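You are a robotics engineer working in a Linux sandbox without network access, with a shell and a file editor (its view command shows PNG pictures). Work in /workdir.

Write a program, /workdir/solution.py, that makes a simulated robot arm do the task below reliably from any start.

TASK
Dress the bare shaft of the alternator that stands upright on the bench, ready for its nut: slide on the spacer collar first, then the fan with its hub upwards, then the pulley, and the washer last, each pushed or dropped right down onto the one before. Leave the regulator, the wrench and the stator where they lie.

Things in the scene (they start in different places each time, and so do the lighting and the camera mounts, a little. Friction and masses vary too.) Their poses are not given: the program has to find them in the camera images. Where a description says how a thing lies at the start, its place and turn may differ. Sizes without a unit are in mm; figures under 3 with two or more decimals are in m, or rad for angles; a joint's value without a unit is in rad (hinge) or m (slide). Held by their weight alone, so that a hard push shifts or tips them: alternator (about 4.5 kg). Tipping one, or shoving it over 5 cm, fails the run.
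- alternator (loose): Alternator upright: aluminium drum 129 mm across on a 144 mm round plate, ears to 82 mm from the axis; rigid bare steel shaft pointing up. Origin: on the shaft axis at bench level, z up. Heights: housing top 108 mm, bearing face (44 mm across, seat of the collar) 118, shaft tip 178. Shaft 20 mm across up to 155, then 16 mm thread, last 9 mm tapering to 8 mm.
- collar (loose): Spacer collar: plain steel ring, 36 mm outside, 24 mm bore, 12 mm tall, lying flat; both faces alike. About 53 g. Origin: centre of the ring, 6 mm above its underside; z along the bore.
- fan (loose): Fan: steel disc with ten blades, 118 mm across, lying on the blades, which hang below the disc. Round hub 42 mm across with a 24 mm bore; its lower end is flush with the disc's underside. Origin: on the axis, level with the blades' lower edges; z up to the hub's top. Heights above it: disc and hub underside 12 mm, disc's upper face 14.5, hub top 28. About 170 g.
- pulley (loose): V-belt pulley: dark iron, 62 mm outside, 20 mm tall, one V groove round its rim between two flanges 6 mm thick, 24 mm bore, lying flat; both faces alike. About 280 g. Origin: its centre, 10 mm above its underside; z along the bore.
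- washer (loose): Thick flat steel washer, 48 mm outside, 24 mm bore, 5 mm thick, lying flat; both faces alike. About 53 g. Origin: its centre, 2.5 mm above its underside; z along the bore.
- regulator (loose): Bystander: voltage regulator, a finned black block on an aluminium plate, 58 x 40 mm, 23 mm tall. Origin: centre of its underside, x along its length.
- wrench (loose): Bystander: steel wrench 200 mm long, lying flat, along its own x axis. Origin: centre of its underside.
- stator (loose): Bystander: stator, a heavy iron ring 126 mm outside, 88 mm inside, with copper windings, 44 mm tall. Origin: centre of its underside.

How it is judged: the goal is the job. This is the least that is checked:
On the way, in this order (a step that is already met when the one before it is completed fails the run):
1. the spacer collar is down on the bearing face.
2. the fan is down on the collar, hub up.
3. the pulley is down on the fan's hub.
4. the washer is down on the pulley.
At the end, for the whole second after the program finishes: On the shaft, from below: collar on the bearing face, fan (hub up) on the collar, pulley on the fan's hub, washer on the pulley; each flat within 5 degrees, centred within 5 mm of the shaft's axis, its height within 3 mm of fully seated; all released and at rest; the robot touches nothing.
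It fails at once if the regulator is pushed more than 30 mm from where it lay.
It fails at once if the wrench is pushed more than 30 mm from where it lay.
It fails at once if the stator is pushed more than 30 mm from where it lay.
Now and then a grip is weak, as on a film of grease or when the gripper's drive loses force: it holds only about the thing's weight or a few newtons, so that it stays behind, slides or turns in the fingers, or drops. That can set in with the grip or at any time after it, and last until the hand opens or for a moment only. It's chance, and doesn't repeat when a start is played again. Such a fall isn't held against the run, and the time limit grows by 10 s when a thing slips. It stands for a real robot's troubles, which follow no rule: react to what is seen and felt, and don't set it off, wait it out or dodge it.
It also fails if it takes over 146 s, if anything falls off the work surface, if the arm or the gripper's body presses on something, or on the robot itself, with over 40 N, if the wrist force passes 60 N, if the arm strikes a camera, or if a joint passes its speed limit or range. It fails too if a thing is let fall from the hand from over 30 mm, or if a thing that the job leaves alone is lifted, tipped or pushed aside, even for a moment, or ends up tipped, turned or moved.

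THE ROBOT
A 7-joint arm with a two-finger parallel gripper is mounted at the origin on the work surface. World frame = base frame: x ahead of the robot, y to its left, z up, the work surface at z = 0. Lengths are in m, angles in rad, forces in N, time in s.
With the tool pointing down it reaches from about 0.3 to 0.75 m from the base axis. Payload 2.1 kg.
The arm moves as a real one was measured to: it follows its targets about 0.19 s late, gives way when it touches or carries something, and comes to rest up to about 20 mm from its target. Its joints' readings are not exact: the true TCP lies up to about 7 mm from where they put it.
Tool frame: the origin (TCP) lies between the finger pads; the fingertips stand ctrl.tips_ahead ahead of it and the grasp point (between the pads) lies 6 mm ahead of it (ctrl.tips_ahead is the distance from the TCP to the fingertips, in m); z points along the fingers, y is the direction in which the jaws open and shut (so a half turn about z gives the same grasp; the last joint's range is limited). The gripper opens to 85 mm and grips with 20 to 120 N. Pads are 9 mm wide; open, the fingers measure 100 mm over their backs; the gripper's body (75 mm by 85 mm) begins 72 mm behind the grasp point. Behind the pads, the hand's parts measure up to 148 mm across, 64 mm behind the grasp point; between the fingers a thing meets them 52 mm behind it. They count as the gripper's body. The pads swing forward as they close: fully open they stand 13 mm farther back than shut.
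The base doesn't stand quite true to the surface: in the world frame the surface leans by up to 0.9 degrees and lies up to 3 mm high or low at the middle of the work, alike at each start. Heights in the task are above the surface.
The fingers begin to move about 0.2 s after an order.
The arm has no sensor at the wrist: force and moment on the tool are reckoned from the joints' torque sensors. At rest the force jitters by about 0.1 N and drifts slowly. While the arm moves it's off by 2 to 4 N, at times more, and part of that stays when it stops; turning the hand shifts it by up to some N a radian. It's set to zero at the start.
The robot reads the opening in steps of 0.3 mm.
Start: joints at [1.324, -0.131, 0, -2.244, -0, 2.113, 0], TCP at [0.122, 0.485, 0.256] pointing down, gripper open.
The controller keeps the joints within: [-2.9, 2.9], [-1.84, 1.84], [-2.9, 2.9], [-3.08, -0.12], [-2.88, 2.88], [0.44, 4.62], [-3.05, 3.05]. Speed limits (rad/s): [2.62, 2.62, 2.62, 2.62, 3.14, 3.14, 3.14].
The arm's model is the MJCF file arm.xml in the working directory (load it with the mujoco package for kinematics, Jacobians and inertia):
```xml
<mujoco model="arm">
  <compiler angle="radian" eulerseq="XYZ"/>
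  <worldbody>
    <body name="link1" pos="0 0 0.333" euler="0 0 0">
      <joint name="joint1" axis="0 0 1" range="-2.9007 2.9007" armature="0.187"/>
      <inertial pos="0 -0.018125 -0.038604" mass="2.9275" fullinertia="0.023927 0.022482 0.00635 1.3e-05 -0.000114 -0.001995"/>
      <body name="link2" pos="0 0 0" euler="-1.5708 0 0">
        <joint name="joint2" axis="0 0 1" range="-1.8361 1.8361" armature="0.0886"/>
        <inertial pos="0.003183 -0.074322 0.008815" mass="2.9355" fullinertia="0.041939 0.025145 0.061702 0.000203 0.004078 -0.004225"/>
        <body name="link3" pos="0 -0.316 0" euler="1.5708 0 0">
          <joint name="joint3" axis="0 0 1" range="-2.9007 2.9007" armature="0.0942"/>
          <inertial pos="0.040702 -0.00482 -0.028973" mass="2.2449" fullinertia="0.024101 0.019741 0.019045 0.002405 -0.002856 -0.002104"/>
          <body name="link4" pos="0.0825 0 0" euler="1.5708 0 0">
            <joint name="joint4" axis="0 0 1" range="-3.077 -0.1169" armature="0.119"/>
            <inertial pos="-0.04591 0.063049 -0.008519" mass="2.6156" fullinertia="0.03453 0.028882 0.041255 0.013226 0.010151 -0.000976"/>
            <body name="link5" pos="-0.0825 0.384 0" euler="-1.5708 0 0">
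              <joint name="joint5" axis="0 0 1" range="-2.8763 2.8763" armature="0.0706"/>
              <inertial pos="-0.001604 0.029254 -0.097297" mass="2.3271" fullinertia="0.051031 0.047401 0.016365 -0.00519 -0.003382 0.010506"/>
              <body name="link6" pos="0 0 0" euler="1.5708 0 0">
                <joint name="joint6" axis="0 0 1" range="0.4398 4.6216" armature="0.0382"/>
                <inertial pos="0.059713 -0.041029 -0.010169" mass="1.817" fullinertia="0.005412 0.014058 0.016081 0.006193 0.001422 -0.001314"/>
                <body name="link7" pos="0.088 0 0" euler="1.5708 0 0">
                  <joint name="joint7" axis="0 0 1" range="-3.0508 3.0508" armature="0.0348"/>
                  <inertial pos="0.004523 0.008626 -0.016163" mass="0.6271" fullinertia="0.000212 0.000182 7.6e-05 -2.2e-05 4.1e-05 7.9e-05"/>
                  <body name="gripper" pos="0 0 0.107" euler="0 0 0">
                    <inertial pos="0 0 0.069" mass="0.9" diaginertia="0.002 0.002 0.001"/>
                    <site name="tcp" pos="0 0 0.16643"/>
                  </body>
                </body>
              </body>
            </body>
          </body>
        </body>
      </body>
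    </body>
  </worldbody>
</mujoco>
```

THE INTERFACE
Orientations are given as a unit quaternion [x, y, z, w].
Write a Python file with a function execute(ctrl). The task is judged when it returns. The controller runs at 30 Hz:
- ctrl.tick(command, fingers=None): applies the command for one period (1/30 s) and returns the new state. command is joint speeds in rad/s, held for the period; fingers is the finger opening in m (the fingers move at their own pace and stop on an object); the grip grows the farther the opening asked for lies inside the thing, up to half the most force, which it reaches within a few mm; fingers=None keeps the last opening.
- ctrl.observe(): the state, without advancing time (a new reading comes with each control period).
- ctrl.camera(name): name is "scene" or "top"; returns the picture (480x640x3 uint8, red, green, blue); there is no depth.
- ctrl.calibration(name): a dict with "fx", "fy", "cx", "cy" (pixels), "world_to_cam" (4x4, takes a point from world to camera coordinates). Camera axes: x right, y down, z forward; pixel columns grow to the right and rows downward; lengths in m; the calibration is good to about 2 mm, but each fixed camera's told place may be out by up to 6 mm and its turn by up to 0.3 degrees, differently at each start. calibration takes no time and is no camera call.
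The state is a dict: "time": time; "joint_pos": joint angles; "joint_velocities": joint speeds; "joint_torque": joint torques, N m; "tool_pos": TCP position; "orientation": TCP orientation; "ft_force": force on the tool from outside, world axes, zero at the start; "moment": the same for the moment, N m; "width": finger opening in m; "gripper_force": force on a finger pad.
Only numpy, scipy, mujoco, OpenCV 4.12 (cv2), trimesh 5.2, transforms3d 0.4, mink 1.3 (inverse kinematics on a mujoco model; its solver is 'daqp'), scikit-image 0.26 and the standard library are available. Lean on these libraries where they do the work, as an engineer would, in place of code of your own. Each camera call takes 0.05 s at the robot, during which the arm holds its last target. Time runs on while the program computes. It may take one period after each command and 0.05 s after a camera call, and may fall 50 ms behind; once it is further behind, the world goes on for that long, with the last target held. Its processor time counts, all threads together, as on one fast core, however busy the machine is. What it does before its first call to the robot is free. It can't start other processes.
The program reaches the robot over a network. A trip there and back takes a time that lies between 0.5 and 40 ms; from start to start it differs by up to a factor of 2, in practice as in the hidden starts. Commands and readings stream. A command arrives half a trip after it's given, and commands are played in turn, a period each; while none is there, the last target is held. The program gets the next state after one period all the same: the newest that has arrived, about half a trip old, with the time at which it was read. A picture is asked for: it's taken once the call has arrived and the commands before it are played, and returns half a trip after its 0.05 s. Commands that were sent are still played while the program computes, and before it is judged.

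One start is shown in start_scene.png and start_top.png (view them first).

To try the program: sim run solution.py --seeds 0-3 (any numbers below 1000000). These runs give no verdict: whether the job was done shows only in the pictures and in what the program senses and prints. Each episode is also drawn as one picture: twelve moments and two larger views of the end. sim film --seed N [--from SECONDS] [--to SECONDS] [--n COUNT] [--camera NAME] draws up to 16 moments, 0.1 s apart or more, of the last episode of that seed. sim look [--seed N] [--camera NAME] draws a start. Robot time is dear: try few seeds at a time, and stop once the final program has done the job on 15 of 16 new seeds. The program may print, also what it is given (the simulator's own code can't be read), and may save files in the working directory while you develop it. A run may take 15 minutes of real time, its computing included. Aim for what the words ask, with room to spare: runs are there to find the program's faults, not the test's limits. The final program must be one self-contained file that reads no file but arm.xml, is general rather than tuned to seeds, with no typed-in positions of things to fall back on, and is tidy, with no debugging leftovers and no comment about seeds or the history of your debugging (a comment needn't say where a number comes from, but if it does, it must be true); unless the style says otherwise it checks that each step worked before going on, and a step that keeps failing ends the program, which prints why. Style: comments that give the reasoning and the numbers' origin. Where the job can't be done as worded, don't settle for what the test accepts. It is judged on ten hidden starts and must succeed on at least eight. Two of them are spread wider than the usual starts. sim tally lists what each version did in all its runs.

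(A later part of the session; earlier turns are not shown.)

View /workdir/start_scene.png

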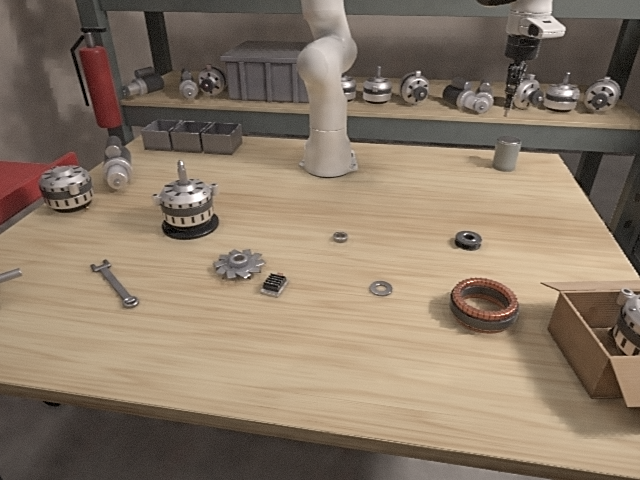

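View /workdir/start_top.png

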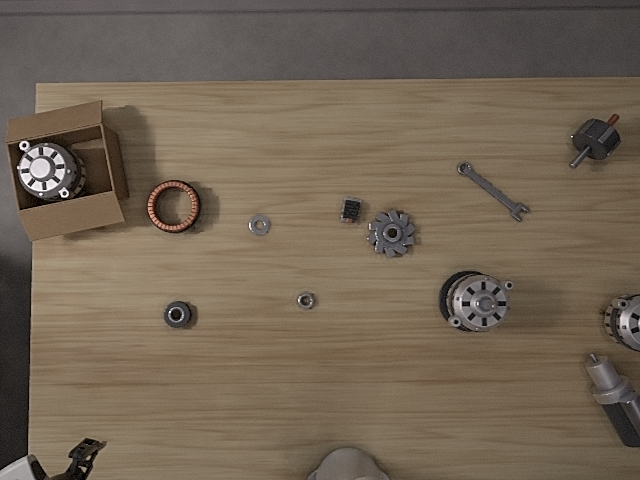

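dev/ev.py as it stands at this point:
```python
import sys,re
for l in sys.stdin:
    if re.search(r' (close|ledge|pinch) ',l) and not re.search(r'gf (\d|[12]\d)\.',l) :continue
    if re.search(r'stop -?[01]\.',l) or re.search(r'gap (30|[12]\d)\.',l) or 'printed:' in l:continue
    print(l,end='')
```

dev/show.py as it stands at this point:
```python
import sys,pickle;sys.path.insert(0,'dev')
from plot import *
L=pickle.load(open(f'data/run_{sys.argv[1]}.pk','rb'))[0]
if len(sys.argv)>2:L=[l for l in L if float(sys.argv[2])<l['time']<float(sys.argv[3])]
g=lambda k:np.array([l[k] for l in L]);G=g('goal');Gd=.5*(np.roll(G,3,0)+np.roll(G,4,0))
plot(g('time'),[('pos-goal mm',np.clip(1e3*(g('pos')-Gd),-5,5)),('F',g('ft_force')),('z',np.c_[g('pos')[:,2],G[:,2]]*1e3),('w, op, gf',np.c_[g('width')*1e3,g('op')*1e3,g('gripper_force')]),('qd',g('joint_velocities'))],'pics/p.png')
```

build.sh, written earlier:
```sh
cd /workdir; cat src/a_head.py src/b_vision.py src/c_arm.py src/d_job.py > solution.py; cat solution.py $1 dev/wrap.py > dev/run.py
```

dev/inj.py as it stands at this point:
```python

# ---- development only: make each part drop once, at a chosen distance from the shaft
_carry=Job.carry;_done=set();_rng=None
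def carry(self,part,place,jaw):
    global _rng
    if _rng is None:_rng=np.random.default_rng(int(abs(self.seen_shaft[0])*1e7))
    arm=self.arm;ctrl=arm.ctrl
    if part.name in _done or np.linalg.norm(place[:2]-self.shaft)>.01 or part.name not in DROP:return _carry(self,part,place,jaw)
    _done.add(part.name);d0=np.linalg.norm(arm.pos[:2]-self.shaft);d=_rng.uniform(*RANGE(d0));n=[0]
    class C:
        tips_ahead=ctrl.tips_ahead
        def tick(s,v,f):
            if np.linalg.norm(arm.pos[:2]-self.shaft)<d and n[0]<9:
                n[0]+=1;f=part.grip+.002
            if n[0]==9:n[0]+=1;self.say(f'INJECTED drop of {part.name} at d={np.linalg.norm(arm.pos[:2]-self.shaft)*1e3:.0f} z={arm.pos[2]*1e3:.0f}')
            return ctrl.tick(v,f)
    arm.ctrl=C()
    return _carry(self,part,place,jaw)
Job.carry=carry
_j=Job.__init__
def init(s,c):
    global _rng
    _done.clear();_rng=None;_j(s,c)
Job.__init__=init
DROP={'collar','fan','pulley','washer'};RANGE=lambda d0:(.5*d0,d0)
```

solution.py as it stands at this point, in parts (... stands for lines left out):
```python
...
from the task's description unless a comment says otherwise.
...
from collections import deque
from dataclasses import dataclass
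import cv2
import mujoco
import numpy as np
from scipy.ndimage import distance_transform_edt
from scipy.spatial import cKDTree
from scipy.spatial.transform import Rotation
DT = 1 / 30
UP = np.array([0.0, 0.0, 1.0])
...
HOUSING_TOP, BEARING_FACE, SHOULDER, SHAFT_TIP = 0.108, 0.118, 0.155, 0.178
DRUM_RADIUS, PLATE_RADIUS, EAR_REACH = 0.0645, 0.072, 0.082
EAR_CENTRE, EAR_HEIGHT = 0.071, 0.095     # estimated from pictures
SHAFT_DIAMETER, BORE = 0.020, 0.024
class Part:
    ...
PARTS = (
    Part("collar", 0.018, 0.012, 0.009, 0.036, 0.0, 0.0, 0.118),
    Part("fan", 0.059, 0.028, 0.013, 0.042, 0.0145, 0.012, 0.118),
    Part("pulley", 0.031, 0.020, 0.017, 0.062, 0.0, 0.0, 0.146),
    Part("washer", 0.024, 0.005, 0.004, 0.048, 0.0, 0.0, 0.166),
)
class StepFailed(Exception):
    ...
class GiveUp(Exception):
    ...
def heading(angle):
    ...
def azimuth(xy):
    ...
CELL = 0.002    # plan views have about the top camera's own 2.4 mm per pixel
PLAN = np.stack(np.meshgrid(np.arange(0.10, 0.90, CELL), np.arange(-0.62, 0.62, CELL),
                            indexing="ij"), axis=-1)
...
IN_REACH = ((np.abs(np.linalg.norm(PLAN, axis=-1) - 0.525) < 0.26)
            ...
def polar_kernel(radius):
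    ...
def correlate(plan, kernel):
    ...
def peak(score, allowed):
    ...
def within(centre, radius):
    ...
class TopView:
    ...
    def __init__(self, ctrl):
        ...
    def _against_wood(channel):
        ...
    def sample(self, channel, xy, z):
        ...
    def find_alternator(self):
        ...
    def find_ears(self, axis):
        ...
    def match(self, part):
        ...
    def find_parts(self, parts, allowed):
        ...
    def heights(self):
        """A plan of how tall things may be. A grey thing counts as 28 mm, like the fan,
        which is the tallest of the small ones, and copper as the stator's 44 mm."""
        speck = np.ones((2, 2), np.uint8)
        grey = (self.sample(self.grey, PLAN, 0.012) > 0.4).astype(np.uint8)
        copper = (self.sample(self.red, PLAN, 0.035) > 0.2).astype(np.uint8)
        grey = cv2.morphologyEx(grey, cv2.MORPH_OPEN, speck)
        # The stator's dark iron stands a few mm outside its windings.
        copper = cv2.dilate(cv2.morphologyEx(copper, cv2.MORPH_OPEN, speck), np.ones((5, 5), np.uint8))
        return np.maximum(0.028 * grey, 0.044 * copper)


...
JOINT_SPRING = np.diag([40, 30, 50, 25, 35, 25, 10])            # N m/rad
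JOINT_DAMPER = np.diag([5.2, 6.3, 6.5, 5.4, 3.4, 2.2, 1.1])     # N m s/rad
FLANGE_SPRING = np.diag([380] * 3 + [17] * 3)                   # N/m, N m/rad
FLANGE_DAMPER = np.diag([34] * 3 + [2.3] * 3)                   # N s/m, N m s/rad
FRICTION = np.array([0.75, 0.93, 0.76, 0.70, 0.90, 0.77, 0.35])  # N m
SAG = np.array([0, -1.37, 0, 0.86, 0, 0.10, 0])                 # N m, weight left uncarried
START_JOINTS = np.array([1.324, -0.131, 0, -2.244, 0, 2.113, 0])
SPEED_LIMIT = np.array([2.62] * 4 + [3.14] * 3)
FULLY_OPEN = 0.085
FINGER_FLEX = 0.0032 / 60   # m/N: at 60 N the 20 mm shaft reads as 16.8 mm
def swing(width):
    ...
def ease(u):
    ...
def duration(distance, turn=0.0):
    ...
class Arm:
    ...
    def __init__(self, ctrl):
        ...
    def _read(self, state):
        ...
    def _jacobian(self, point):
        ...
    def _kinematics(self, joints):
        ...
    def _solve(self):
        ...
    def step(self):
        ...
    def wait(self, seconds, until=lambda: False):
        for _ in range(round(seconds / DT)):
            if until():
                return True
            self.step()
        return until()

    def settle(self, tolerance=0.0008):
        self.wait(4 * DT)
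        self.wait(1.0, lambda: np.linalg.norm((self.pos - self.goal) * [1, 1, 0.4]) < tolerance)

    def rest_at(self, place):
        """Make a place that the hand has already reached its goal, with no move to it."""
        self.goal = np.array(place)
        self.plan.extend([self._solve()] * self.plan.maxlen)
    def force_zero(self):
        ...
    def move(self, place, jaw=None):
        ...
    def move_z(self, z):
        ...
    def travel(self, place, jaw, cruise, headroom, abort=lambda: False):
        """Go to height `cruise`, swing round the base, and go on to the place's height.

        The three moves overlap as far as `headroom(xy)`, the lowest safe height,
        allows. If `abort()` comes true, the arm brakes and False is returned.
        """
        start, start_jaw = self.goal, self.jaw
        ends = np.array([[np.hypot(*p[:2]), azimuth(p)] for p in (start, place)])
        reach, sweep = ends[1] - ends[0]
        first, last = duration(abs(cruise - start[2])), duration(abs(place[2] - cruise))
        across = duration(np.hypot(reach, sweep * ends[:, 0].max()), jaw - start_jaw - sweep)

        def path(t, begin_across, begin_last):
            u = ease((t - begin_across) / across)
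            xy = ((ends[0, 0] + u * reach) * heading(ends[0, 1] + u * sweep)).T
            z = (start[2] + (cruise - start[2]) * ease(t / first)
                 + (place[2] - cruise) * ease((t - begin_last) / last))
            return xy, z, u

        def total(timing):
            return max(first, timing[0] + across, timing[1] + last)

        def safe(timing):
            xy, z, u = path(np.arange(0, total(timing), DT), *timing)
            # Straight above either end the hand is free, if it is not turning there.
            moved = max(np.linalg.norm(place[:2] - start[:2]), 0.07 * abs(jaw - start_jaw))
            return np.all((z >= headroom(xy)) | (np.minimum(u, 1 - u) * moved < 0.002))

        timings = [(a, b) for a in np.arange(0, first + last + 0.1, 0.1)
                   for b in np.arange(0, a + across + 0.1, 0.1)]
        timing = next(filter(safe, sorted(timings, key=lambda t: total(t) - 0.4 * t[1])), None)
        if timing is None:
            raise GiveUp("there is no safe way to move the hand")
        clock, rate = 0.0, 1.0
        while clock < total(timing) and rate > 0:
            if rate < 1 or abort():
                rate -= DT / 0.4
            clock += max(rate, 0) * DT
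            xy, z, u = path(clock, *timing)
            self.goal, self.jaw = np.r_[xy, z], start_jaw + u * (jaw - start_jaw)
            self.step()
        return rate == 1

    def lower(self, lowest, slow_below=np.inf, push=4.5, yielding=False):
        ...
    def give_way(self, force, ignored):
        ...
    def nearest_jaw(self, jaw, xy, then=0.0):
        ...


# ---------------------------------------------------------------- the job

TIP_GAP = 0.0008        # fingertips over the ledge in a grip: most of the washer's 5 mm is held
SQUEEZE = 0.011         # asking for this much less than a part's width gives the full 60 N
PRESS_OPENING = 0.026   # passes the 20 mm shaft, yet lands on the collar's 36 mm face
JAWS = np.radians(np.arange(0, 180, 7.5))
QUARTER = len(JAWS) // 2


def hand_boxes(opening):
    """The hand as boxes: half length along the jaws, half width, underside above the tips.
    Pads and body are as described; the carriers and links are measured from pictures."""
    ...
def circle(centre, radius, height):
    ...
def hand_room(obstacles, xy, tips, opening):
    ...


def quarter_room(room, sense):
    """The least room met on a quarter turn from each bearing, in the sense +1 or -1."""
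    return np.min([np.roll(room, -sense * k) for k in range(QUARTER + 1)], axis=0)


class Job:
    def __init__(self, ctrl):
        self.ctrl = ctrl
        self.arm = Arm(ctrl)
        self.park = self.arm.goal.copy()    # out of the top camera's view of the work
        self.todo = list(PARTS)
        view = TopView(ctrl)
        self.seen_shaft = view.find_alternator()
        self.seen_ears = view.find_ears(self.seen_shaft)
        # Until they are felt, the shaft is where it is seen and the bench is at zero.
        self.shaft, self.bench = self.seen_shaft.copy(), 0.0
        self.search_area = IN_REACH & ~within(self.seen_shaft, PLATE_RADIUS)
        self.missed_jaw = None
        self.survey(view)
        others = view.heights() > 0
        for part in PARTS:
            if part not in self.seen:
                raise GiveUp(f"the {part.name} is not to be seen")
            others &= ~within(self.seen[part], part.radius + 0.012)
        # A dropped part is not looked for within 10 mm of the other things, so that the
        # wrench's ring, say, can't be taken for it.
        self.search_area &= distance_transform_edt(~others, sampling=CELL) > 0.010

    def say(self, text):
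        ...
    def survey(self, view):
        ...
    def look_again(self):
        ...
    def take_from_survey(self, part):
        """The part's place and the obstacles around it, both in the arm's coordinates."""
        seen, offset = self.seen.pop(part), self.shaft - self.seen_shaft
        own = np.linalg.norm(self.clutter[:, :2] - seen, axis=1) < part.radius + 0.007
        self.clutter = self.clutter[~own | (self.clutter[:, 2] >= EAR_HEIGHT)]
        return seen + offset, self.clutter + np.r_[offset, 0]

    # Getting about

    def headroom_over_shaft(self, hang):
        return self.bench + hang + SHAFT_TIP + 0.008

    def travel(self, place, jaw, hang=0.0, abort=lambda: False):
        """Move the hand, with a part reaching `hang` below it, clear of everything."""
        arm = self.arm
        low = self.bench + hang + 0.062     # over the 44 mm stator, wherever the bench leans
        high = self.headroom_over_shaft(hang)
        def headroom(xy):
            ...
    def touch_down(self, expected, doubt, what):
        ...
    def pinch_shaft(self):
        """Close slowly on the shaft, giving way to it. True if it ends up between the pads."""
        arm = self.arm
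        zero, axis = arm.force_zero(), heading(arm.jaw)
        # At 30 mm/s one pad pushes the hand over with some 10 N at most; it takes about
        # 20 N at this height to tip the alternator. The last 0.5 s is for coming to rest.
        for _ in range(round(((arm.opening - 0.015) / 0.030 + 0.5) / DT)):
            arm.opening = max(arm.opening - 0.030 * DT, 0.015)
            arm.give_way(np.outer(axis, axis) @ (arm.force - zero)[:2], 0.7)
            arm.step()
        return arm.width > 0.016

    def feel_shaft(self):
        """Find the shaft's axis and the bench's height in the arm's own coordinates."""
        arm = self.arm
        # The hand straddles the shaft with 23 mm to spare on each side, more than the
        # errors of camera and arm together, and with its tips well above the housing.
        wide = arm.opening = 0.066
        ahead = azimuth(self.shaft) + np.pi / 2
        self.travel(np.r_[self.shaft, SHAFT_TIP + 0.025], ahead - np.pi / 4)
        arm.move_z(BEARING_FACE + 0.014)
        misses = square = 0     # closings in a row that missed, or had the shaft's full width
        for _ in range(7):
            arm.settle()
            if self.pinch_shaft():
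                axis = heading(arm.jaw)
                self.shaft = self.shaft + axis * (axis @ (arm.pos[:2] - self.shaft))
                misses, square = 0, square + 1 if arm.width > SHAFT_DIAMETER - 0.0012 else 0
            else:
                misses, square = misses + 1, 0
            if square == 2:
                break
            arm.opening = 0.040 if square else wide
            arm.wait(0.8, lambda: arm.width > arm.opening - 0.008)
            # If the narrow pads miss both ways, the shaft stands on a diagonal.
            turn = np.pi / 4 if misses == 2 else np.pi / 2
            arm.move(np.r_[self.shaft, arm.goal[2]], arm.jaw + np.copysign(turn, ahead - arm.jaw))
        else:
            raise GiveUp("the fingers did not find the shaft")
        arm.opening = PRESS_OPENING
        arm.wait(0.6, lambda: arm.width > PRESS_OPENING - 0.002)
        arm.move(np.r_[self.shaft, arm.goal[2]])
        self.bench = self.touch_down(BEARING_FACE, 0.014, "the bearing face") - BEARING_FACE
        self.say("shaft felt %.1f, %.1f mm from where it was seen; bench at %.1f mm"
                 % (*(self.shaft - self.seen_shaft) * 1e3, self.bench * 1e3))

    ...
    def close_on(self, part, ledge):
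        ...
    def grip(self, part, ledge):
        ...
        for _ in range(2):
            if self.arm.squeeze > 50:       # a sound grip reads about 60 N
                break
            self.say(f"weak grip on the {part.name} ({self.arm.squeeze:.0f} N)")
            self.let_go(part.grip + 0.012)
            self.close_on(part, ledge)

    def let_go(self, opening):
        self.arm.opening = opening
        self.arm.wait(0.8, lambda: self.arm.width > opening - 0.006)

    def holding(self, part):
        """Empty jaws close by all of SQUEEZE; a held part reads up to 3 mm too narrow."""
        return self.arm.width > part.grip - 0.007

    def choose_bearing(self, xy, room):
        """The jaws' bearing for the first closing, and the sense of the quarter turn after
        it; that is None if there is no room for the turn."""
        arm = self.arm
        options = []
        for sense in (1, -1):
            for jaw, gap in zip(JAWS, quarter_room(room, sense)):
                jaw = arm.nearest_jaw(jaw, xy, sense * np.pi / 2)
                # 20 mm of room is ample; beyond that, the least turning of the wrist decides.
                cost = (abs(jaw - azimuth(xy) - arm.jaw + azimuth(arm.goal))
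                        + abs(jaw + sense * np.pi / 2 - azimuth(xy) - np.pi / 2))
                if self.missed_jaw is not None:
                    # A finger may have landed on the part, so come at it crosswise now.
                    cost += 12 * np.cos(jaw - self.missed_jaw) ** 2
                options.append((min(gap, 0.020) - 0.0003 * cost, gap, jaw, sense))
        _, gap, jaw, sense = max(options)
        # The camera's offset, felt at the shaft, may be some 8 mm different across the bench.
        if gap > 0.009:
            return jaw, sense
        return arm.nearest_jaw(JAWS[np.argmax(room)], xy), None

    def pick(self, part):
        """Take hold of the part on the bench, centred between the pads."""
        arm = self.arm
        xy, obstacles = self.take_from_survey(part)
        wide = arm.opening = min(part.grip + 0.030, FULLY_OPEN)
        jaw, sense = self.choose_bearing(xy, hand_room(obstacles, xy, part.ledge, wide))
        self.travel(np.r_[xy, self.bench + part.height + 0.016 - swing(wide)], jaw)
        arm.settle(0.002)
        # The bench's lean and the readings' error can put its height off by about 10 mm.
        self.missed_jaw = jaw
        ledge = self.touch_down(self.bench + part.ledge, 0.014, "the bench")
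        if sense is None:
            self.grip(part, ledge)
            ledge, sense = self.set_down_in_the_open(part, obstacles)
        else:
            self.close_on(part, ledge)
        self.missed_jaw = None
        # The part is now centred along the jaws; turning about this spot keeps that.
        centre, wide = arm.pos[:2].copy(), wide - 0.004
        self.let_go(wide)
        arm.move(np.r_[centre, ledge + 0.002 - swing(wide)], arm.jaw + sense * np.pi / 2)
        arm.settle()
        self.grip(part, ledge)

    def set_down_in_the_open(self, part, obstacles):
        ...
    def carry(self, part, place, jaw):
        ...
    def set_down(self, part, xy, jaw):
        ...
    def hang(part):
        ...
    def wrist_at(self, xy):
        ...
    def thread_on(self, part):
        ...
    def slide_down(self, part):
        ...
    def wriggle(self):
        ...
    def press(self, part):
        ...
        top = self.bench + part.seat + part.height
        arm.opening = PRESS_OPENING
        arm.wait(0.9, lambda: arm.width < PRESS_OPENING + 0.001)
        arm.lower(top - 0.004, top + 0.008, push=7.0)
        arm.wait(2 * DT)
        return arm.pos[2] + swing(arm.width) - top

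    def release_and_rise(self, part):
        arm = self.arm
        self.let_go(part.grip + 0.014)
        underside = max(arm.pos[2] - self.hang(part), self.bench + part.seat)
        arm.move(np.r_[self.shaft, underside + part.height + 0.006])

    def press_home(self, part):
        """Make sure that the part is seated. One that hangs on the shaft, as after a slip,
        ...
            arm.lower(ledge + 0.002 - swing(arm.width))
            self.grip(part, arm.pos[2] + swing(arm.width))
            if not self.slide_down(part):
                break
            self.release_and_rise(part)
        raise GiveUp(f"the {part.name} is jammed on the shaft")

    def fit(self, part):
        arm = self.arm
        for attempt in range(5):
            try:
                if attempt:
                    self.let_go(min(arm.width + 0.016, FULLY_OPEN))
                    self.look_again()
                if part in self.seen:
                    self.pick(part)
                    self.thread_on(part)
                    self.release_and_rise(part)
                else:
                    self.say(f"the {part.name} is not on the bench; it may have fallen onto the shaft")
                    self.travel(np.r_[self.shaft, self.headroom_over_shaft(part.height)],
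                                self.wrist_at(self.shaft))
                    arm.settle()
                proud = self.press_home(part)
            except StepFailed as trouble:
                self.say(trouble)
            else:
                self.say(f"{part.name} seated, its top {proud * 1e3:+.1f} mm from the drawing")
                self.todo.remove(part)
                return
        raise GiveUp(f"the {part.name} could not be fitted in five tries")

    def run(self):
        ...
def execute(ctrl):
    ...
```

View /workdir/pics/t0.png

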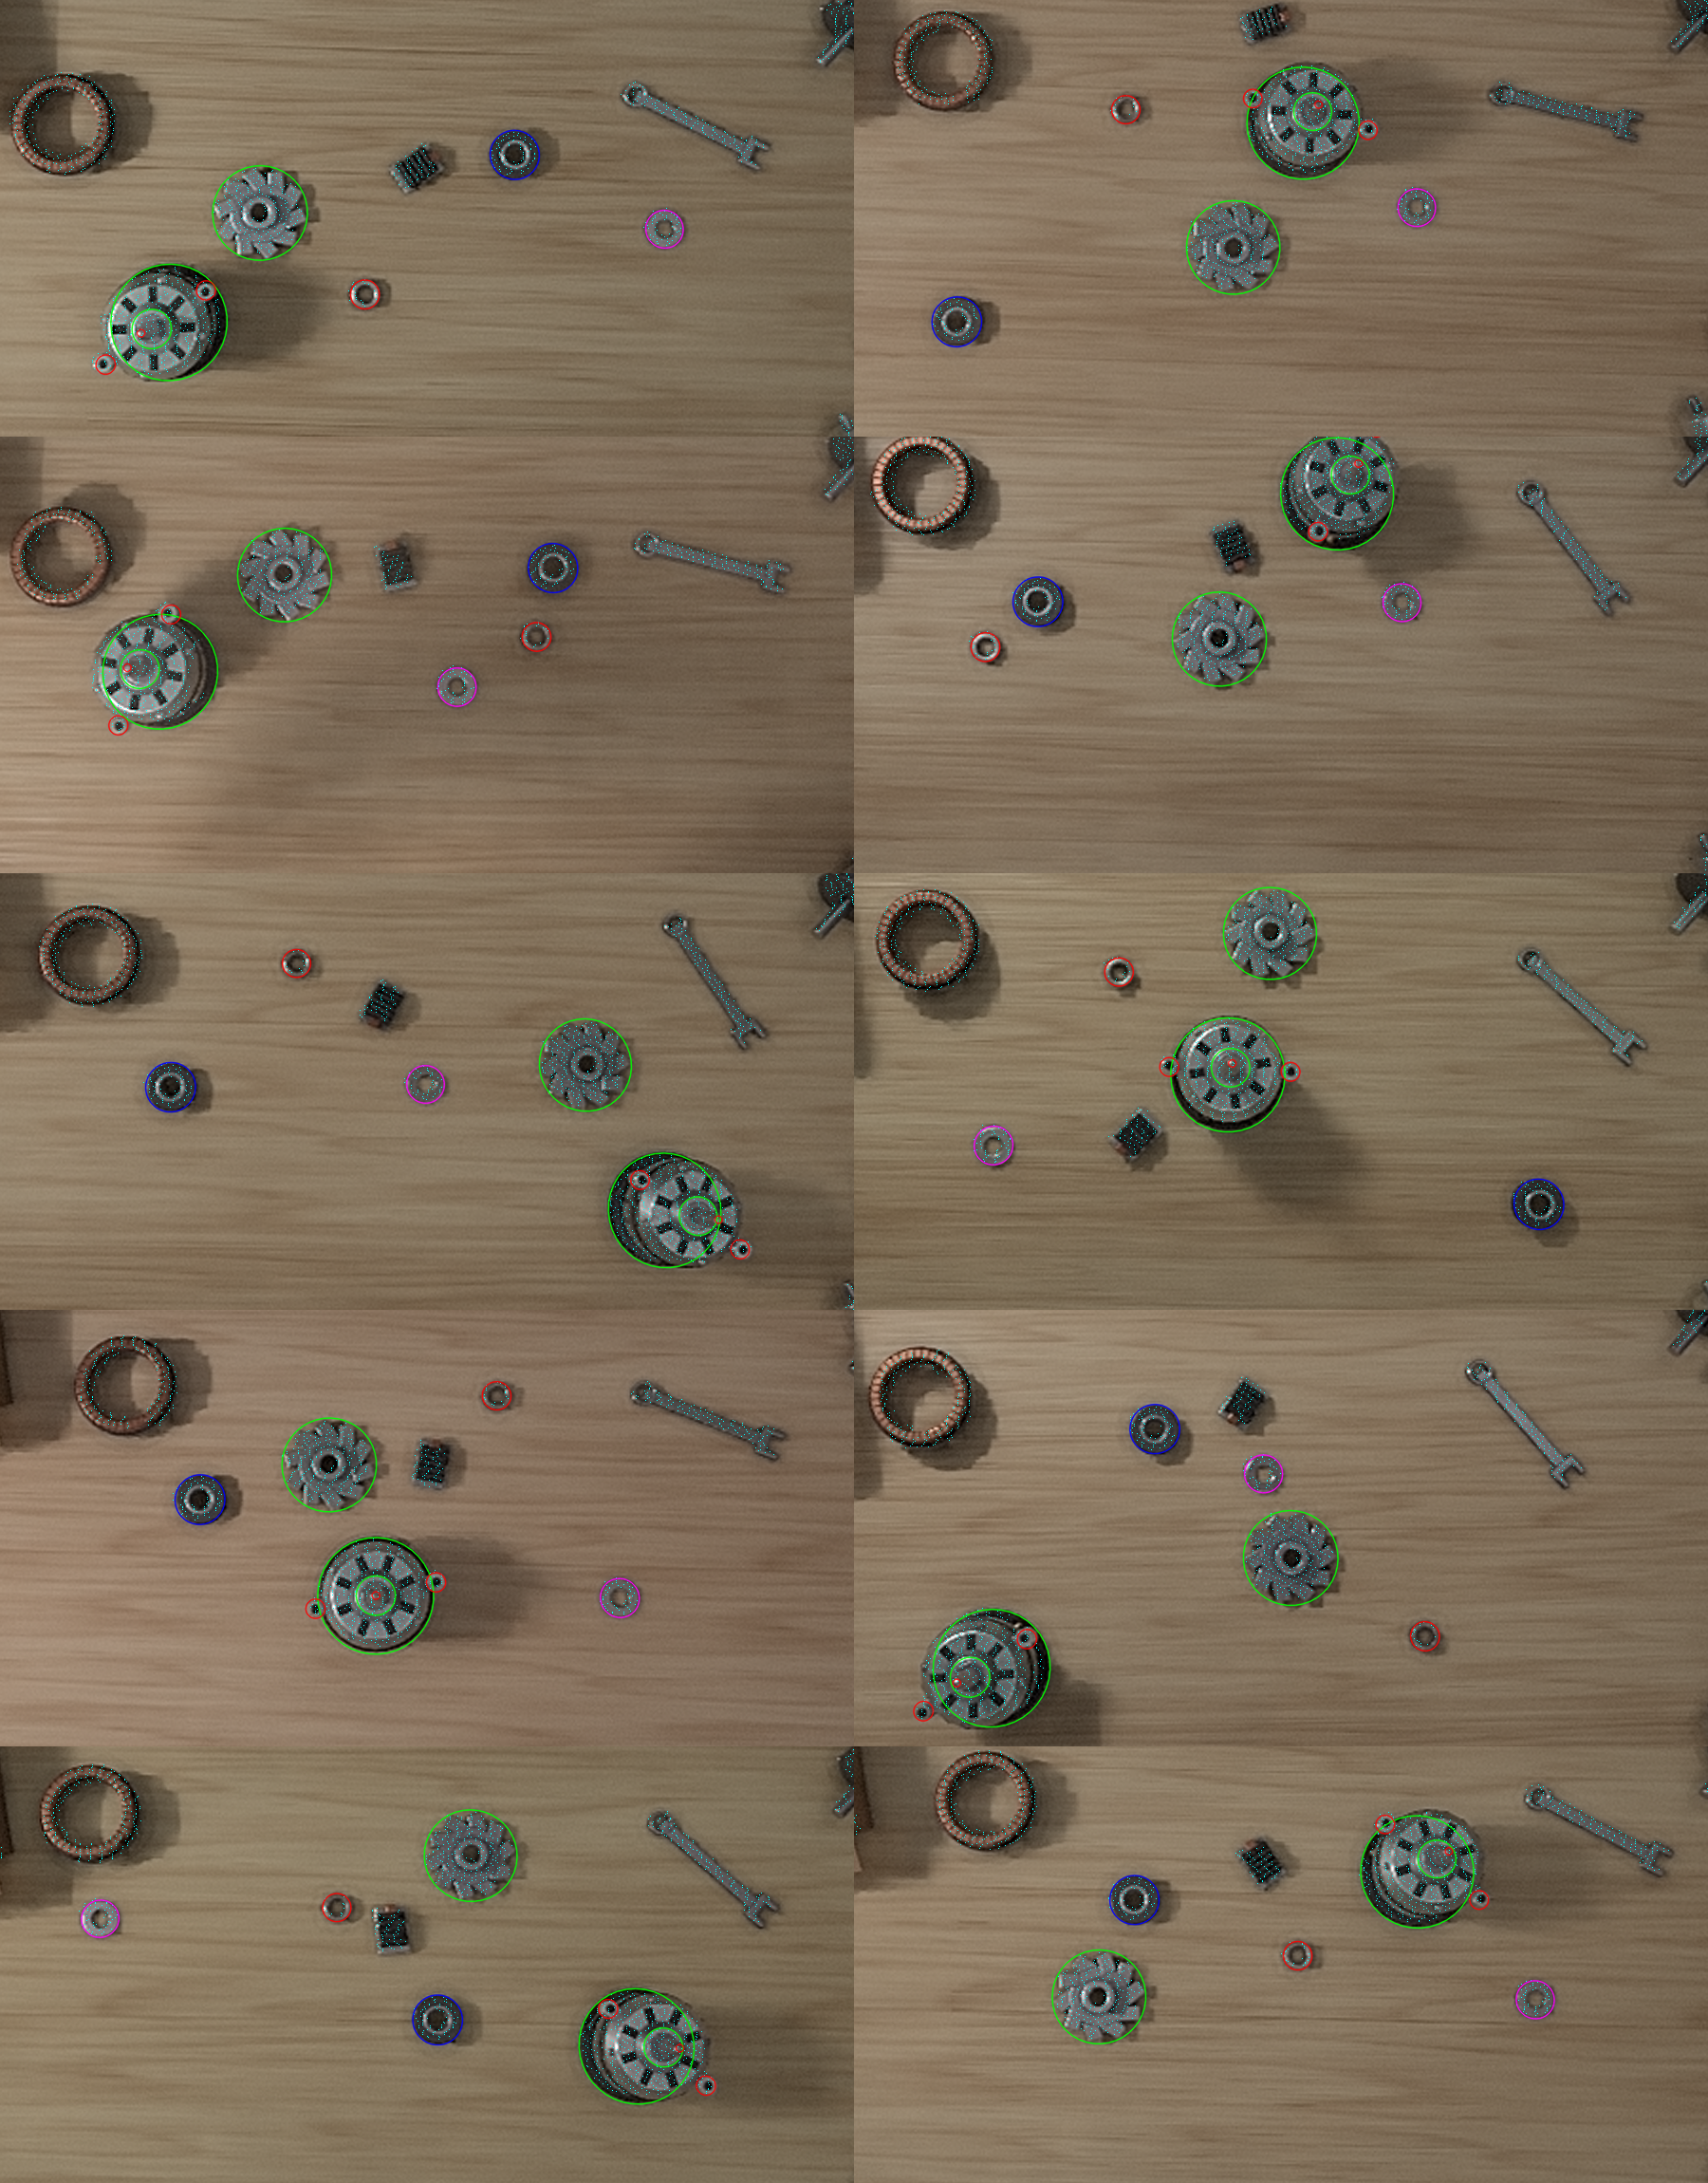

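```bash
cd /workdir; python - <<'E'
exec(open('dev/ed.py').read())
sub(V,"0.035) > 0.2)","0.035) > 0.14)")
sub(J,'''        jaw, sense = self.choose_bearing(xy, hand_room(obstacles, xy, part.ledge, wide))
        self.travel(np.r_[xy, self.bench + part.height + 0.016 - swing(wide)], jaw)
        arm.settle(0.002)
        # The bench's lean and the readings' error can put its height off by about 10 mm.
        self.missed_jaw = jaw
''','''        room = hand_room(obstacles, xy, part.ledge, wide)
        jaw, sense = self.choose_bearing(xy, room)
        # Where the hand may not fit at all, it feels its way down from above the alternator.
        hover = part.height + 0.016 if room.max() > 0.006 else SHAFT_TIP
        self.travel(np.r_[xy, self.bench + hover - swing(wide)], jaw)
        arm.settle(0.002)
        self.missed_jaw = jaw       # until the jaws have found the part
        # The bench's lean and the readings' error can put its height off by about 10 mm.
''')
sub(J,"        # At 30 mm/s one pad pushes the hand over with some 10 N at most; it takes about\n        # 20 N at this height to tip the alternator.","        # At 30 mm/s one pad pushes the hand over with about 10 N; it takes some\n        # 20 N at this height to tip the alternator.")
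E
cat > dev/inj2.py <<'E'

# ---- development only: misalignments
_t=Job.thread_on
def thread_on(s,part):
    e={'collar':.004,'fan':.006,'pulley':.004,'washer':.0055}[part.name]*heading(len(part.name)*2.1+s.shaft[0]*50);s.shaft=s.shaft+e;s.say(f'INJ bore offset {e*1e3}')
    try:_t(s,part)
    finally:s.shaft=s.shaft-e
    s.say(f'stopped {(s.arm.pos[2]-s.bench-part.seat-s.hang(part))*1e3:.1f}')
Job.thread_on=thread_on
_w=Job.wriggle
def wr(s):
    z=s.arm.pos[2];r=_w(s);s.say(f'wriggle z={(z-s.bench)*1e3:.0f} {r}');return r
Job.wriggle=wr
_f=Job.feel_shaft
def fs(s):
    s.shaft=s.shaft+.017*heading(azimuth(s.shaft))+np.array([.0066,.0038]);_f(s)
Job.feel_shaft=fs
_k=Job.take_from_survey
def tk(s,p):
    x,o=_k(s,p)
    if p.name=='pulley':x=x+.015*heading(azimuth(x)+np.pi/4)
    return x,o
Job.take_from_survey=tk
E
sh dev/build.sh dev/inj2.py; sim run dev/run.py --seeds 16 | python dev/ev.py
sed 's/RANGE=lambda d0:(.5\*d0,d0)/RANGE=lambda d0:(.006,.02)/' dev/inj.py > dev/inj3.py; sh dev/build.sh dev/inj3.py; sim run dev/run.py --seeds 13,15 | python dev/ev.py
```

```text
seed 16: ran (105.6 s, 0.14 s of it while the program computed)
  peaks (forces smoothed over 0.04 s; joint_speed as a share of its limit): {'wrist_N': 13.24, 'joint_speed': 0.66}
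      22.6 s  shaft felt 7.2, 2.5 mm from where it was seen; bench at -1.5 mm
      30.3 s  INJ bore offset [ 0.32 -3.99]
      34.1 s  wriggle z=156 True
      35.2 s  stopped 0.8
      37.1 s  collar seated, its top +0.0 mm from the drawing
      44.7 s  INJ bore offset [ 0.38 -5.99]
      49.0 s  wriggle z=159 True
      49.9 s  stopped 0.7
      51.8 s  fan seated, its top +0.2 mm from the drawing
      59.0 s  the jaws closed to 51 mm, not on the pulley
      70.5 s  the jaws closed to 51 mm, not on the pulley
      82.6 s  the jaws closed to 51 mm, not on the pulley
      95.2 s  the jaws closed to 51 mm, not on the pulley
     104.2 s  the jaws closed to 54 mm, not on the pulley
    Stopped: the pulley could not be fitted in five tries.
    log 692873
seed 16 drawn, picture: /workdir/pics/film_30_16.png
1 run
seed 13: ran (67.62 s, 0.1 s of it while the program computed)
  peaks (forces smoothed over 0.04 s; joint_speed as a share of its limit): {'wrist_N': 10.08, 'joint_speed': 0.66}
       9.9 s  shaft felt 0.1, -1.8 mm from where it was seen; bench at -2.8 mm
      20.6 s  INJECTED drop of collar at d=2 z=195
      25.4 s  collar seated, its top -0.3 mm from the drawing
      35.0 s  INJECTED drop of fan at d=1 z=209
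      39.2 s  fan seated, its top -0.2 mm from the drawing
      48.7 s  INJECTED drop of pulley at d=2 z=196
      52.8 s  pulley seated, its top -0.2 mm from the drawing
      61.9 s  INJECTED drop of washer at d=2 z=185
      65.0 s  washer seated, its top -0.2 mm from the drawing
      66.2 s  all four parts are on the shaft
    log 591387
    DIP t=20.6 z=195 [36, 0, 0, 0, 0, 0, 0, 0, 0, 0]
    DIP t=30.0 z=14 [30, 30, 28, 0, 0, 0, 0, 0, 0, 0]
    DIP t=34.9 z=209 [35, 0, 0, 0, 0, 0, 0, 0, 0, 0]
    DIP t=48.6 z=196 [34, 0, 0, 0, 0, 0, 0, 0, 0, 0]
    DIP t=57.0 z=-1 [12, 1, 1, 0, 0, 0, 0, 0, 0, 0]
    DIP t=61.9 z=185 [38, 0, 0, 0, 0, 0, 0, 0, 0, 1]
seed 15: ran (74.13 s, 0.15 s of it while the program computed)
  peaks (forces smoothed over 0.04 s; joint_speed as a share of its limit): {'wrist_N': 9.92, 'joint_speed': 0.66}
      14.8 s  shaft felt 4.4, -5.6 mm from where it was seen; bench at 0.3 mm
      24.8 s  INJECTED drop of collar at d=2 z=197
      29.1 s  collar seated, its top -0.1 mm from the drawing
      36.9 s  weak grip on the fan (40 N)
      40.1 s  INJECTED drop of fan at d=1 z=213
      44.5 s  fan seated, its top -0.2 mm from the drawing
      53.9 s  INJECTED drop of pulley at d=1 z=200
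      58.9 s  pulley seated, its top -0.1 mm from the drawing
      68.3 s  INJECTED drop of washer at d=2 z=189
      71.6 s  washer seated, its top -0.2 mm from the drawing
      72.7 s  all four parts are on the shaft
    log 573546
    DIP t=24.7 z=196 [15, 0, 0, 0, 0, 0, 0, 0, 0, 0]
    DIP t=36.8 z=15 [40, 40, 40, 40, 0, 0, 0, 0, 0, 60]
    DIP t=40.1 z=213 [14, 0, 0, 0, 0, 0, 0, 0, 0, 0]
    DIP t=53.9 z=199 [30, 0, 0, 0, 0, 0, 0, 0, 0, 0]
    DIP t=68.3 z=189 [22, 0, 0, 0, 0, 0, 0, 0, 0, 0]
seed 13 drawn, picture: /workdir/pics/film_32_13.png
seed 15 drawn, picture: /workdir/pics/film_32_15.png
2 run
```

```bash
cd /workdir; python dev/show.py 692873 55 105; python -c "
import pickle,numpy as np
L=pickle.load(open('data/run_692873.pk','rb'))[0]
for T in(59,70.5,82.6,95.2,104.2):
  l=min(L,key=lambda l:abs(l['time']-T+.3));print(l['pos'].round(3),np.degrees(l['jaw']-np.arctan2(l['pos'][1],l['pos'][0])))"
```

View /workdir/pics/p.png

```text
[ 0.666 -0.168 -0.003] 89.17234674316926
[ 0.661 -0.155 -0.003] 88.17131818068589
[ 0.656 -0.142 -0.003] 12.250001521622865
[ 0.669 -0.106 -0.003] 16.498866038599573
[ 0.68  -0.073 -0.002] 118.66421467937556
```

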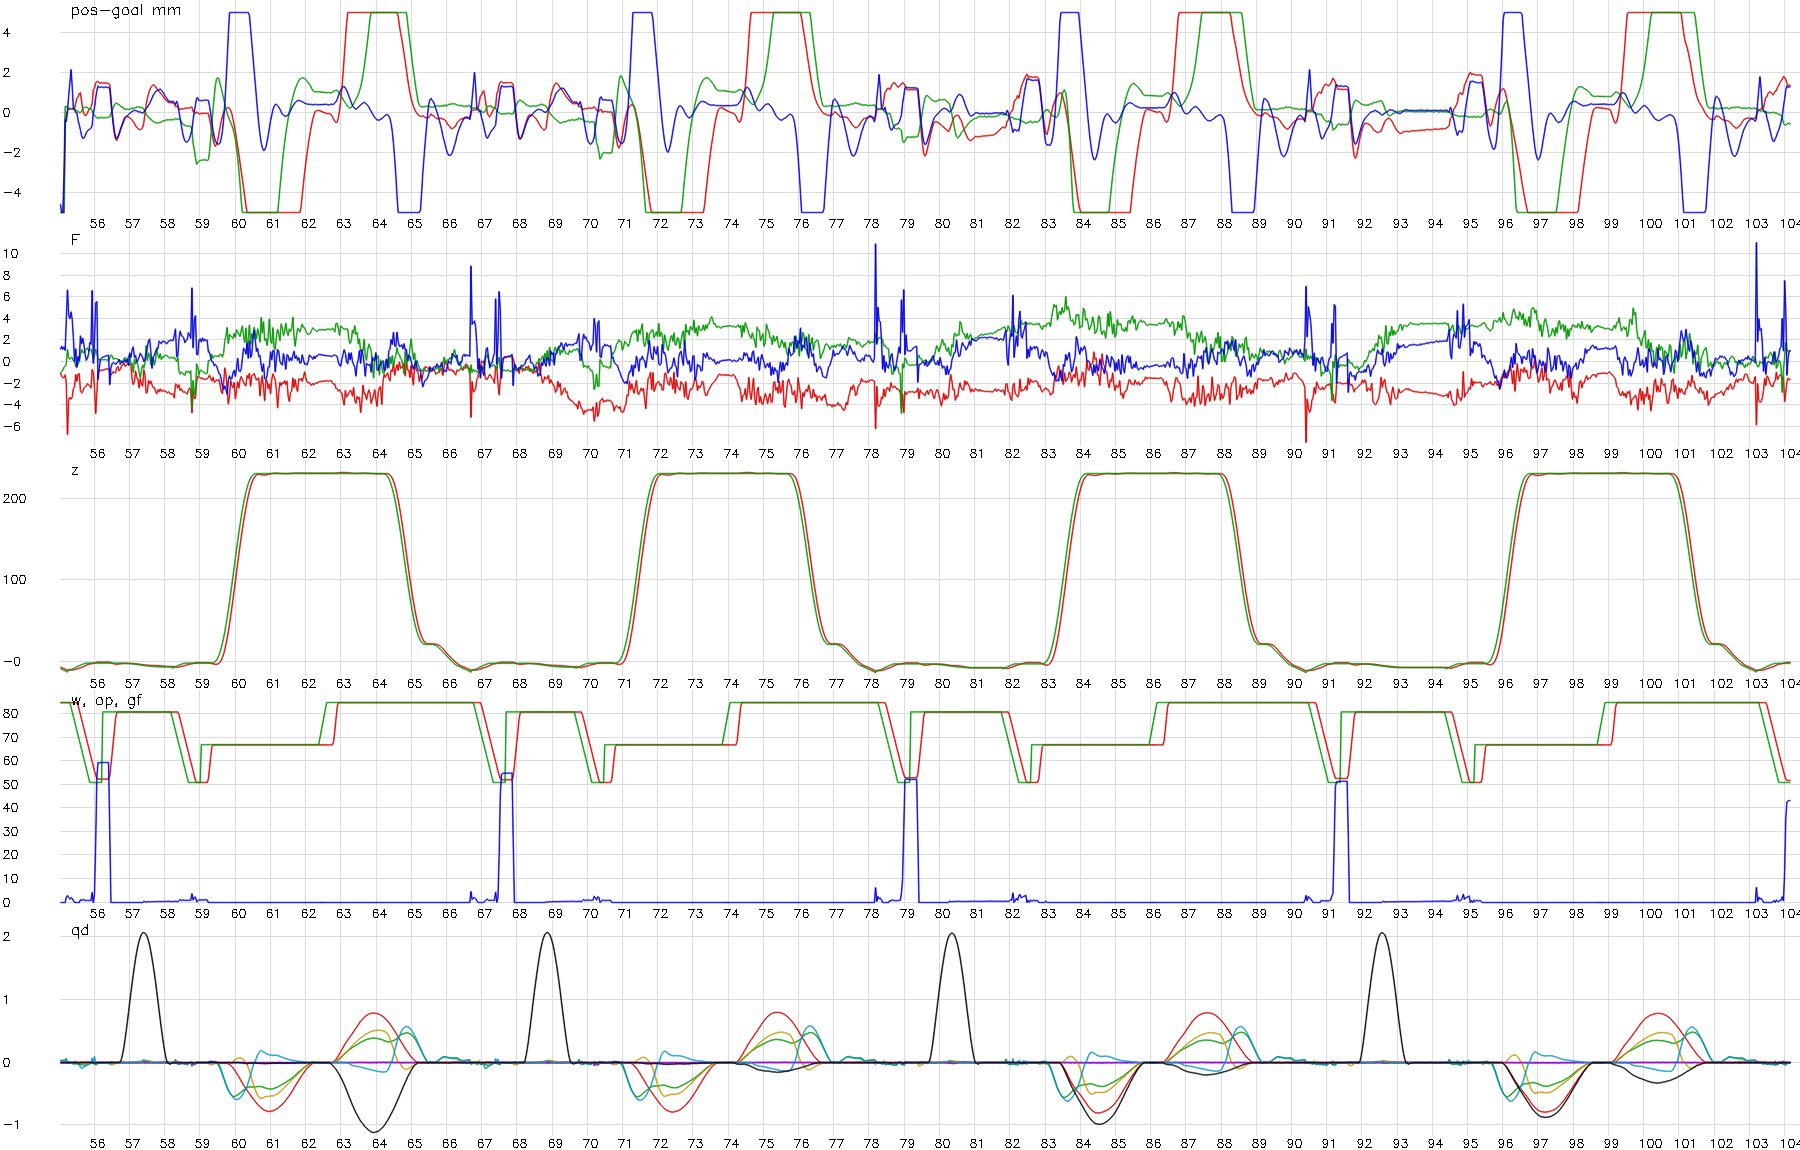

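```bash
cd /workdir; cat > dev/inj4.py <<'E'

def run(s):
    s.feel_shaft();C={}
    for p in PARTS:
        s.pick(p);C[p]=s.arm.pos[:2].copy();s.let_go(p.grip+.016);s.arm.wait(.2)
    s.look_again();o=s.shaft-s.seen_shaft
    for p in PARTS:
        d=azimuth(C[p])-azimuth(s.shaft);R=np.array([[np.cos(d),-np.sin(d)],[np.sin(d),np.cos(d)]]);t=C[p]-s.seen[p]
        print(p.name,C[p],'daz %.0f'%np.degrees(d),'true',t*1e3,'err const',(t-o)*1e3,'half',(t-(o+R@o)/2)*1e3,'polar',(t-R@o)*1e3)
Job.run=run
E
sh dev/build.sh dev/inj4.py; sim run dev/run.py --seeds 4,8,17 | python dev/ev.py
```

```text
seed 4: ran (53.62 s, 0.21 s of it while the program computed)
  peaks (forces smoothed over 0.04 s; joint_speed as a share of its limit): {'wrist_N': 8.57, 'joint_speed': 0.66}
      16.0 s  shaft felt 6.2, -7.2 mm from where it was seen; bench at -0.9 mm
    collar [0.6  0.09] daz 42 true [10.07 -2.57] err const [3.91 4.68] half [2.27 1.65] polar [ 0.63 -1.38]
    fan [ 0.67 -0.08] daz 27 true [ 9.14 -4.44] err const [2.97 2.8 ] half [1.66 1.  ] polar [ 0.35 -0.81]
    pulley [ 0.46 -0.04] daz 29 true [ 9.13 -3.9 ] err const [2.97 3.35] half [1.6 1.4] polar [ 0.22 -0.55]
    washer [0.58 0.39] daz 68 true [8.7  0.44] err const [2.53 7.69] half [1.1  2.57] polar [-0.33 -2.55]
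    log 534153
seed 8: ran (47.77 s, 0.18 s of it while the program computed)
  peaks (forces smoothed over 0.04 s; joint_speed as a share of its limit): {'wrist_N': 11.93, 'joint_speed': 0.66}
       9.9 s  shaft felt 2.5, 3.1 mm from where it was seen; bench at -2.9 mm
      41.2 s  weak grip on the washer (18 N)
      42.3 s  weak grip on the washer (23 N)
    collar [0.42 0.03] daz -31 true [ 4.87 -0.13] err const [ 2.36 -3.28] half [ 1.73 -2.4 ] polar [ 1.1  -1.52]
    fan [0.52 0.16] daz -18 true [4.97 1.09] err const [ 2.47 -2.05] half [ 2.04 -1.58] polar [ 1.62 -1.12]
    pulley [ 0.6  -0.15] daz -50 true [ 3.61 -2.92] err const [ 1.1  -6.06] half [ 0.35 -4.55] polar [-0.41 -3.03]
    washer [ 0.51 -0.35] daz -70 true [ 6.41 -4.51] err const [ 3.91 -7.65] half [ 3.25 -5.45] polar [ 2.6  -3.25]
    log 205985
    DIP t=14.7 z=-2 [14, 7, 7, 0, 0, 0, 0, 0, 0, 0]
    DIP t=41.2 z=-0 [19, 18, 18, 3, 0, 0, 0, 0, 0, 62]
    DIP t=42.3 z=-0 [23, 23, 23, 0, 0, 0, 0, 0, 43, 61]
seed 17: ran (53.78 s, 0.13 s of it while the program computed)
  peaks (forces smoothed over 0.04 s; joint_speed as a share of its limit): {'wrist_N': 10.4, 'joint_speed': 0.66}
      15.3 s  shaft felt 8.1, -9.8 mm from where it was seen; bench at -1.6 mm
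    collar [0.41 0.31] daz 56 true [12.03 -5.02] err const [3.96 4.8 ] half [ 1.67 -0.7 ] polar [-0.63 -6.21]
    fan [ 0.62 -0.18] daz 3 true [ 10.45 -11.61] err const [ 2.37 -1.78] half [ 2.15 -1.97] polar [ 1.94 -2.16]
    pulley [ 0.31 -0.35] daz -30 true [  7.35 -13.73] err const [-0.72 -3.91] half [ 2.29 -2.55] polar [ 5.29 -1.19]
    washer [0.58 0.22] daz 39 true [13.76 -7.77] err const [5.69 2.05] half [ 3.49 -1.59] polar [ 1.3  -5.23]
    log 611867
seed 4 drawn, picture: /workdir/pics/film_35_4.png
seed 8 drawn, picture: /workdir/pics/film_35_8.png
seed 17 drawn, picture: /workdir/pics/film_35_17.png
3 run
```

```bash
cd /workdir; python - <<'E'
exec(open('dev/ed.py').read())
sub(J,'''        seen, offset = self.seen.pop(part), self.shaft - self.seen_shaft
''','''        seen = self.seen.pop(part)
        offset = self.shaft - self.seen_shaft + STRETCH * (seen - self.seen_shaft)
''')
sub(J,"JAWS = np.radians",'''# Distances on the bench come out this much longer by the arm's readings than by the
# camera's; measured by centring parts with the jaws and then looking at them.
STRETCH = 0.011
JAWS = np.radians''')
sub(J,"# The camera's offset, felt at the shaft, may be some 8 mm different across the bench.","# 9 mm is twice the largest error measured in a part's place.")
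sub(J,'''        centre, wide = arm.pos[:2].copy(), wide - 0.004
''','''        centre = arm.pos[:2].copy()
''')
sub(J,'''        self.missed_jaw = None
        # The part is now''','''        # The part is now''')
sub(J,'''        arm.settle()
        self.grip(part, ledge)
''','''        arm.settle()
        self.grip(part, ledge)
        self.missed_jaw = None
''')
sub(J,"# until the jaws have found the part","# stands only if this pick fails")
sub(J,"    def let_go(self, opening):\n",'    def let_go(self, opening):\n        """Open the jaws, and wait until they are nearly there."""\n')
sub(J,"    def headroom_over_shaft(self, hang):\n",'    def headroom_over_shaft(self, hang):\n        """The height at which something reaching `hang` below the hand clears the tip by 8 mm."""\n')
sub(J,"    def release_and_rise(self, part):\n",'    def release_and_rise(self, part):\n        """Let go, and bring the fingertips 6 mm over the part\'s top face."""\n')
sub(J,"    def fit(self, part):\n",'    def fit(self, part):\n        """Fit one part; after any trouble, look where it is now and start over."""\n')
sub(J,"class Job:\n",'class Job:\n    """`seen...` places are in the camera\'s frame, all others in the arm\'s."""\n\n')
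sub(A,"    def settle(self, tolerance=0.0008):\n",'    def settle(self, tolerance=0.0008):\n        """Wait for the hand to arrive; height counts less, since it is found by touch."""\n')
sub(A,"        timings = [","        # The quickest safe timing is taken, leaning towards a late last move.\n        timings = [")
sub(A,"            if rate < 1 or abort():","            if rate < 1 or abort():     # braking takes 0.4 s and stays on the path")
E
sh dev/build.sh; md5sum solution.py; awk 'length>110' solution.py; sim run solution.py --seeds 200-207 | tee data/f1.txt | grep -v -e 'printed:'
```

```text
434212d23809d20d7372bd5c32906796  solution.py
                    and quarter_room(hand_room(obstacles, xy, part.ledge, FULLY_OPEN), sense)[bearing] > 0.010):
seed 200: ran (73.65 s, 0.12 s of it while the program computed)
  peaks (forces smoothed over 0.04 s; joint_speed as a share of its limit): {'wrist_N': 9.95, 'joint_speed': 0.66}
      11.7 s  shaft felt 5.9, 0.3 mm from where it was seen; bench at 1.4 mm
      26.6 s  collar seated, its top -0.2 mm from the drawing
      34.5 s  weak grip on the fan (11 N)
      35.5 s  weak grip on the fan (33 N)
      43.4 s  fan seated, its top -0.3 mm from the drawing
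      58.4 s  pulley seated, its top -0.4 mm from the drawing
      71.2 s  washer seated, its top -0.4 mm from the drawing
      72.3 s  all four parts are on the shaft
seed 201: ran (80.83 s, 0.09 s of it while the program computed)
  peaks (forces smoothed over 0.04 s; joint_speed as a share of its limit): {'wrist_N': 11.22, 'joint_speed': 0.66}
      16.2 s  shaft felt 0.1, -9.5 mm from where it was seen; bench at -2.1 mm
      33.8 s  collar seated, its top -0.3 mm from the drawing
      48.4 s  fan seated, its top -0.1 mm from the drawing
      63.3 s  pulley seated, its top -0.2 mm from the drawing
      78.4 s  washer seated, its top -0.0 mm from the drawing
      79.5 s  all four parts are on the shaft
seed 202: ran (78.87 s, 0.19 s of it while the program computed)
  peaks (forces smoothed over 0.04 s; joint_speed as a share of its limit): {'wrist_N': 10.63, 'joint_speed': 0.66}
      10.5 s  shaft felt 2.5, -0.7 mm from where it was seen; bench at -1.4 mm
      19.1 s  the collar slipped out of the hand
      35.4 s  collar seated, its top -0.2 mm from the drawing
      49.6 s  fan seated, its top -0.2 mm from the drawing
      63.2 s  pulley seated, its top -0.1 mm from the drawing
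      76.4 s  washer seated, its top -0.2 mm from the drawing
      77.5 s  all four parts are on the shaft
seed 203: ran (77.28 s, 0.11 s of it while the program computed)
  peaks (forces smoothed over 0.04 s; joint_speed as a share of its limit): {'wrist_N': 10.16, 'joint_speed': 0.66}
      14.7 s  shaft felt 6.9, -9.6 mm from where it was seen; bench at 0.8 mm
      19.7 s  moving the collar to a clear spot
      33.0 s  collar seated, its top -0.2 mm from the drawing
      46.9 s  fan seated, its top +0.1 mm from the drawing
      62.2 s  pulley seated, its top -0.1 mm from the drawing
      74.8 s  washer seated, its top +0.0 mm from the drawing
      76.0 s  all four parts are on the shaft
seed 204: ran (68.36 s, 0.06 s of it while the program computed)
  peaks (forces smoothed over 0.04 s; joint_speed as a share of its limit): {'wrist_N': 9.5, 'joint_speed': 0.66}
      10.4 s  shaft felt 0.0, 0.9 mm from where it was seen; bench at -0.9 mm
      24.4 s  collar seated, its top -0.2 mm from the drawing
      38.7 s  fan seated, its top -0.1 mm from the drawing
      53.4 s  pulley seated, its top -0.3 mm from the drawing
      65.9 s  washer seated, its top -0.2 mm from the drawing
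      67.0 s  all four parts are on the shaft
seed 205: ran (75.77 s, 0.16 s of it while the program computed)
  peaks (forces smoothed over 0.04 s; joint_speed as a share of its limit): {'wrist_N': 9.85, 'joint_speed': 0.66}
      16.1 s  shaft felt 1.6, -7.8 mm from where it was seen; bench at 2.0 mm
      30.1 s  collar seated, its top -0.0 mm from the drawing
      44.5 s  fan seated, its top -0.5 mm from the drawing
      60.6 s  pulley seated, its top -0.3 mm from the drawing
      73.3 s  washer seated, its top -0.0 mm from the drawing
      74.5 s  all four parts are on the shaft
seed 206: ran (71.58 s, 0.12 s of it while the program computed)
  peaks (forces smoothed over 0.04 s; joint_speed as a share of its limit): {'wrist_N': 11.19, 'joint_speed': 0.66}
       9.8 s  shaft felt 5.0, 2.4 mm from where it was seen; bench at -2.5 mm
      25.7 s  collar seated, its top -0.1 mm from the drawing
      40.3 s  fan seated, its top -0.3 mm from the drawing
      54.4 s  pulley seated, its top -0.3 mm from the drawing
      69.1 s  washer seated, its top -0.3 mm from the drawing
      70.3 s  all four parts are on the shaft
seed 207: ran (78.24 s, 0.08 s of it while the program computed)
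  peaks (forces smoothed over 0.04 s; joint_speed as a share of its limit): {'wrist_N': 9.54, 'joint_speed': 0.66}
      15.7 s  shaft felt 7.8, -4.3 mm from where it was seen; bench at 2.2 mm
      31.1 s  collar seated, its top -0.2 mm from the drawing
      46.4 s  fan seated, its top -0.1 mm from the drawing
      61.3 s  pulley seated, its top -0.3 mm from the drawing
      75.8 s  washer seated, its top -0.2 mm from the drawing
      76.9 s  all four parts are on the shaft
seed 200 drawn, picture: /workdir/pics/film_43_200.png
seed 201 drawn, picture: /workdir/pics/film_43_201.png
seed 202 drawn, picture: /workdir/pics/film_43_202.png
seed 203 drawn, picture: /workdir/pics/film_43_203.png
seed 204 drawn, picture: /workdir/pics/film_43_204.png
seed 205 drawn, picture: /workdir/pics/film_43_205.png
seed 206 drawn, picture: /workdir/pics/film_43_206.png
seed 207 drawn, picture: /workdir/pics/film_43_207.png
8 run
```

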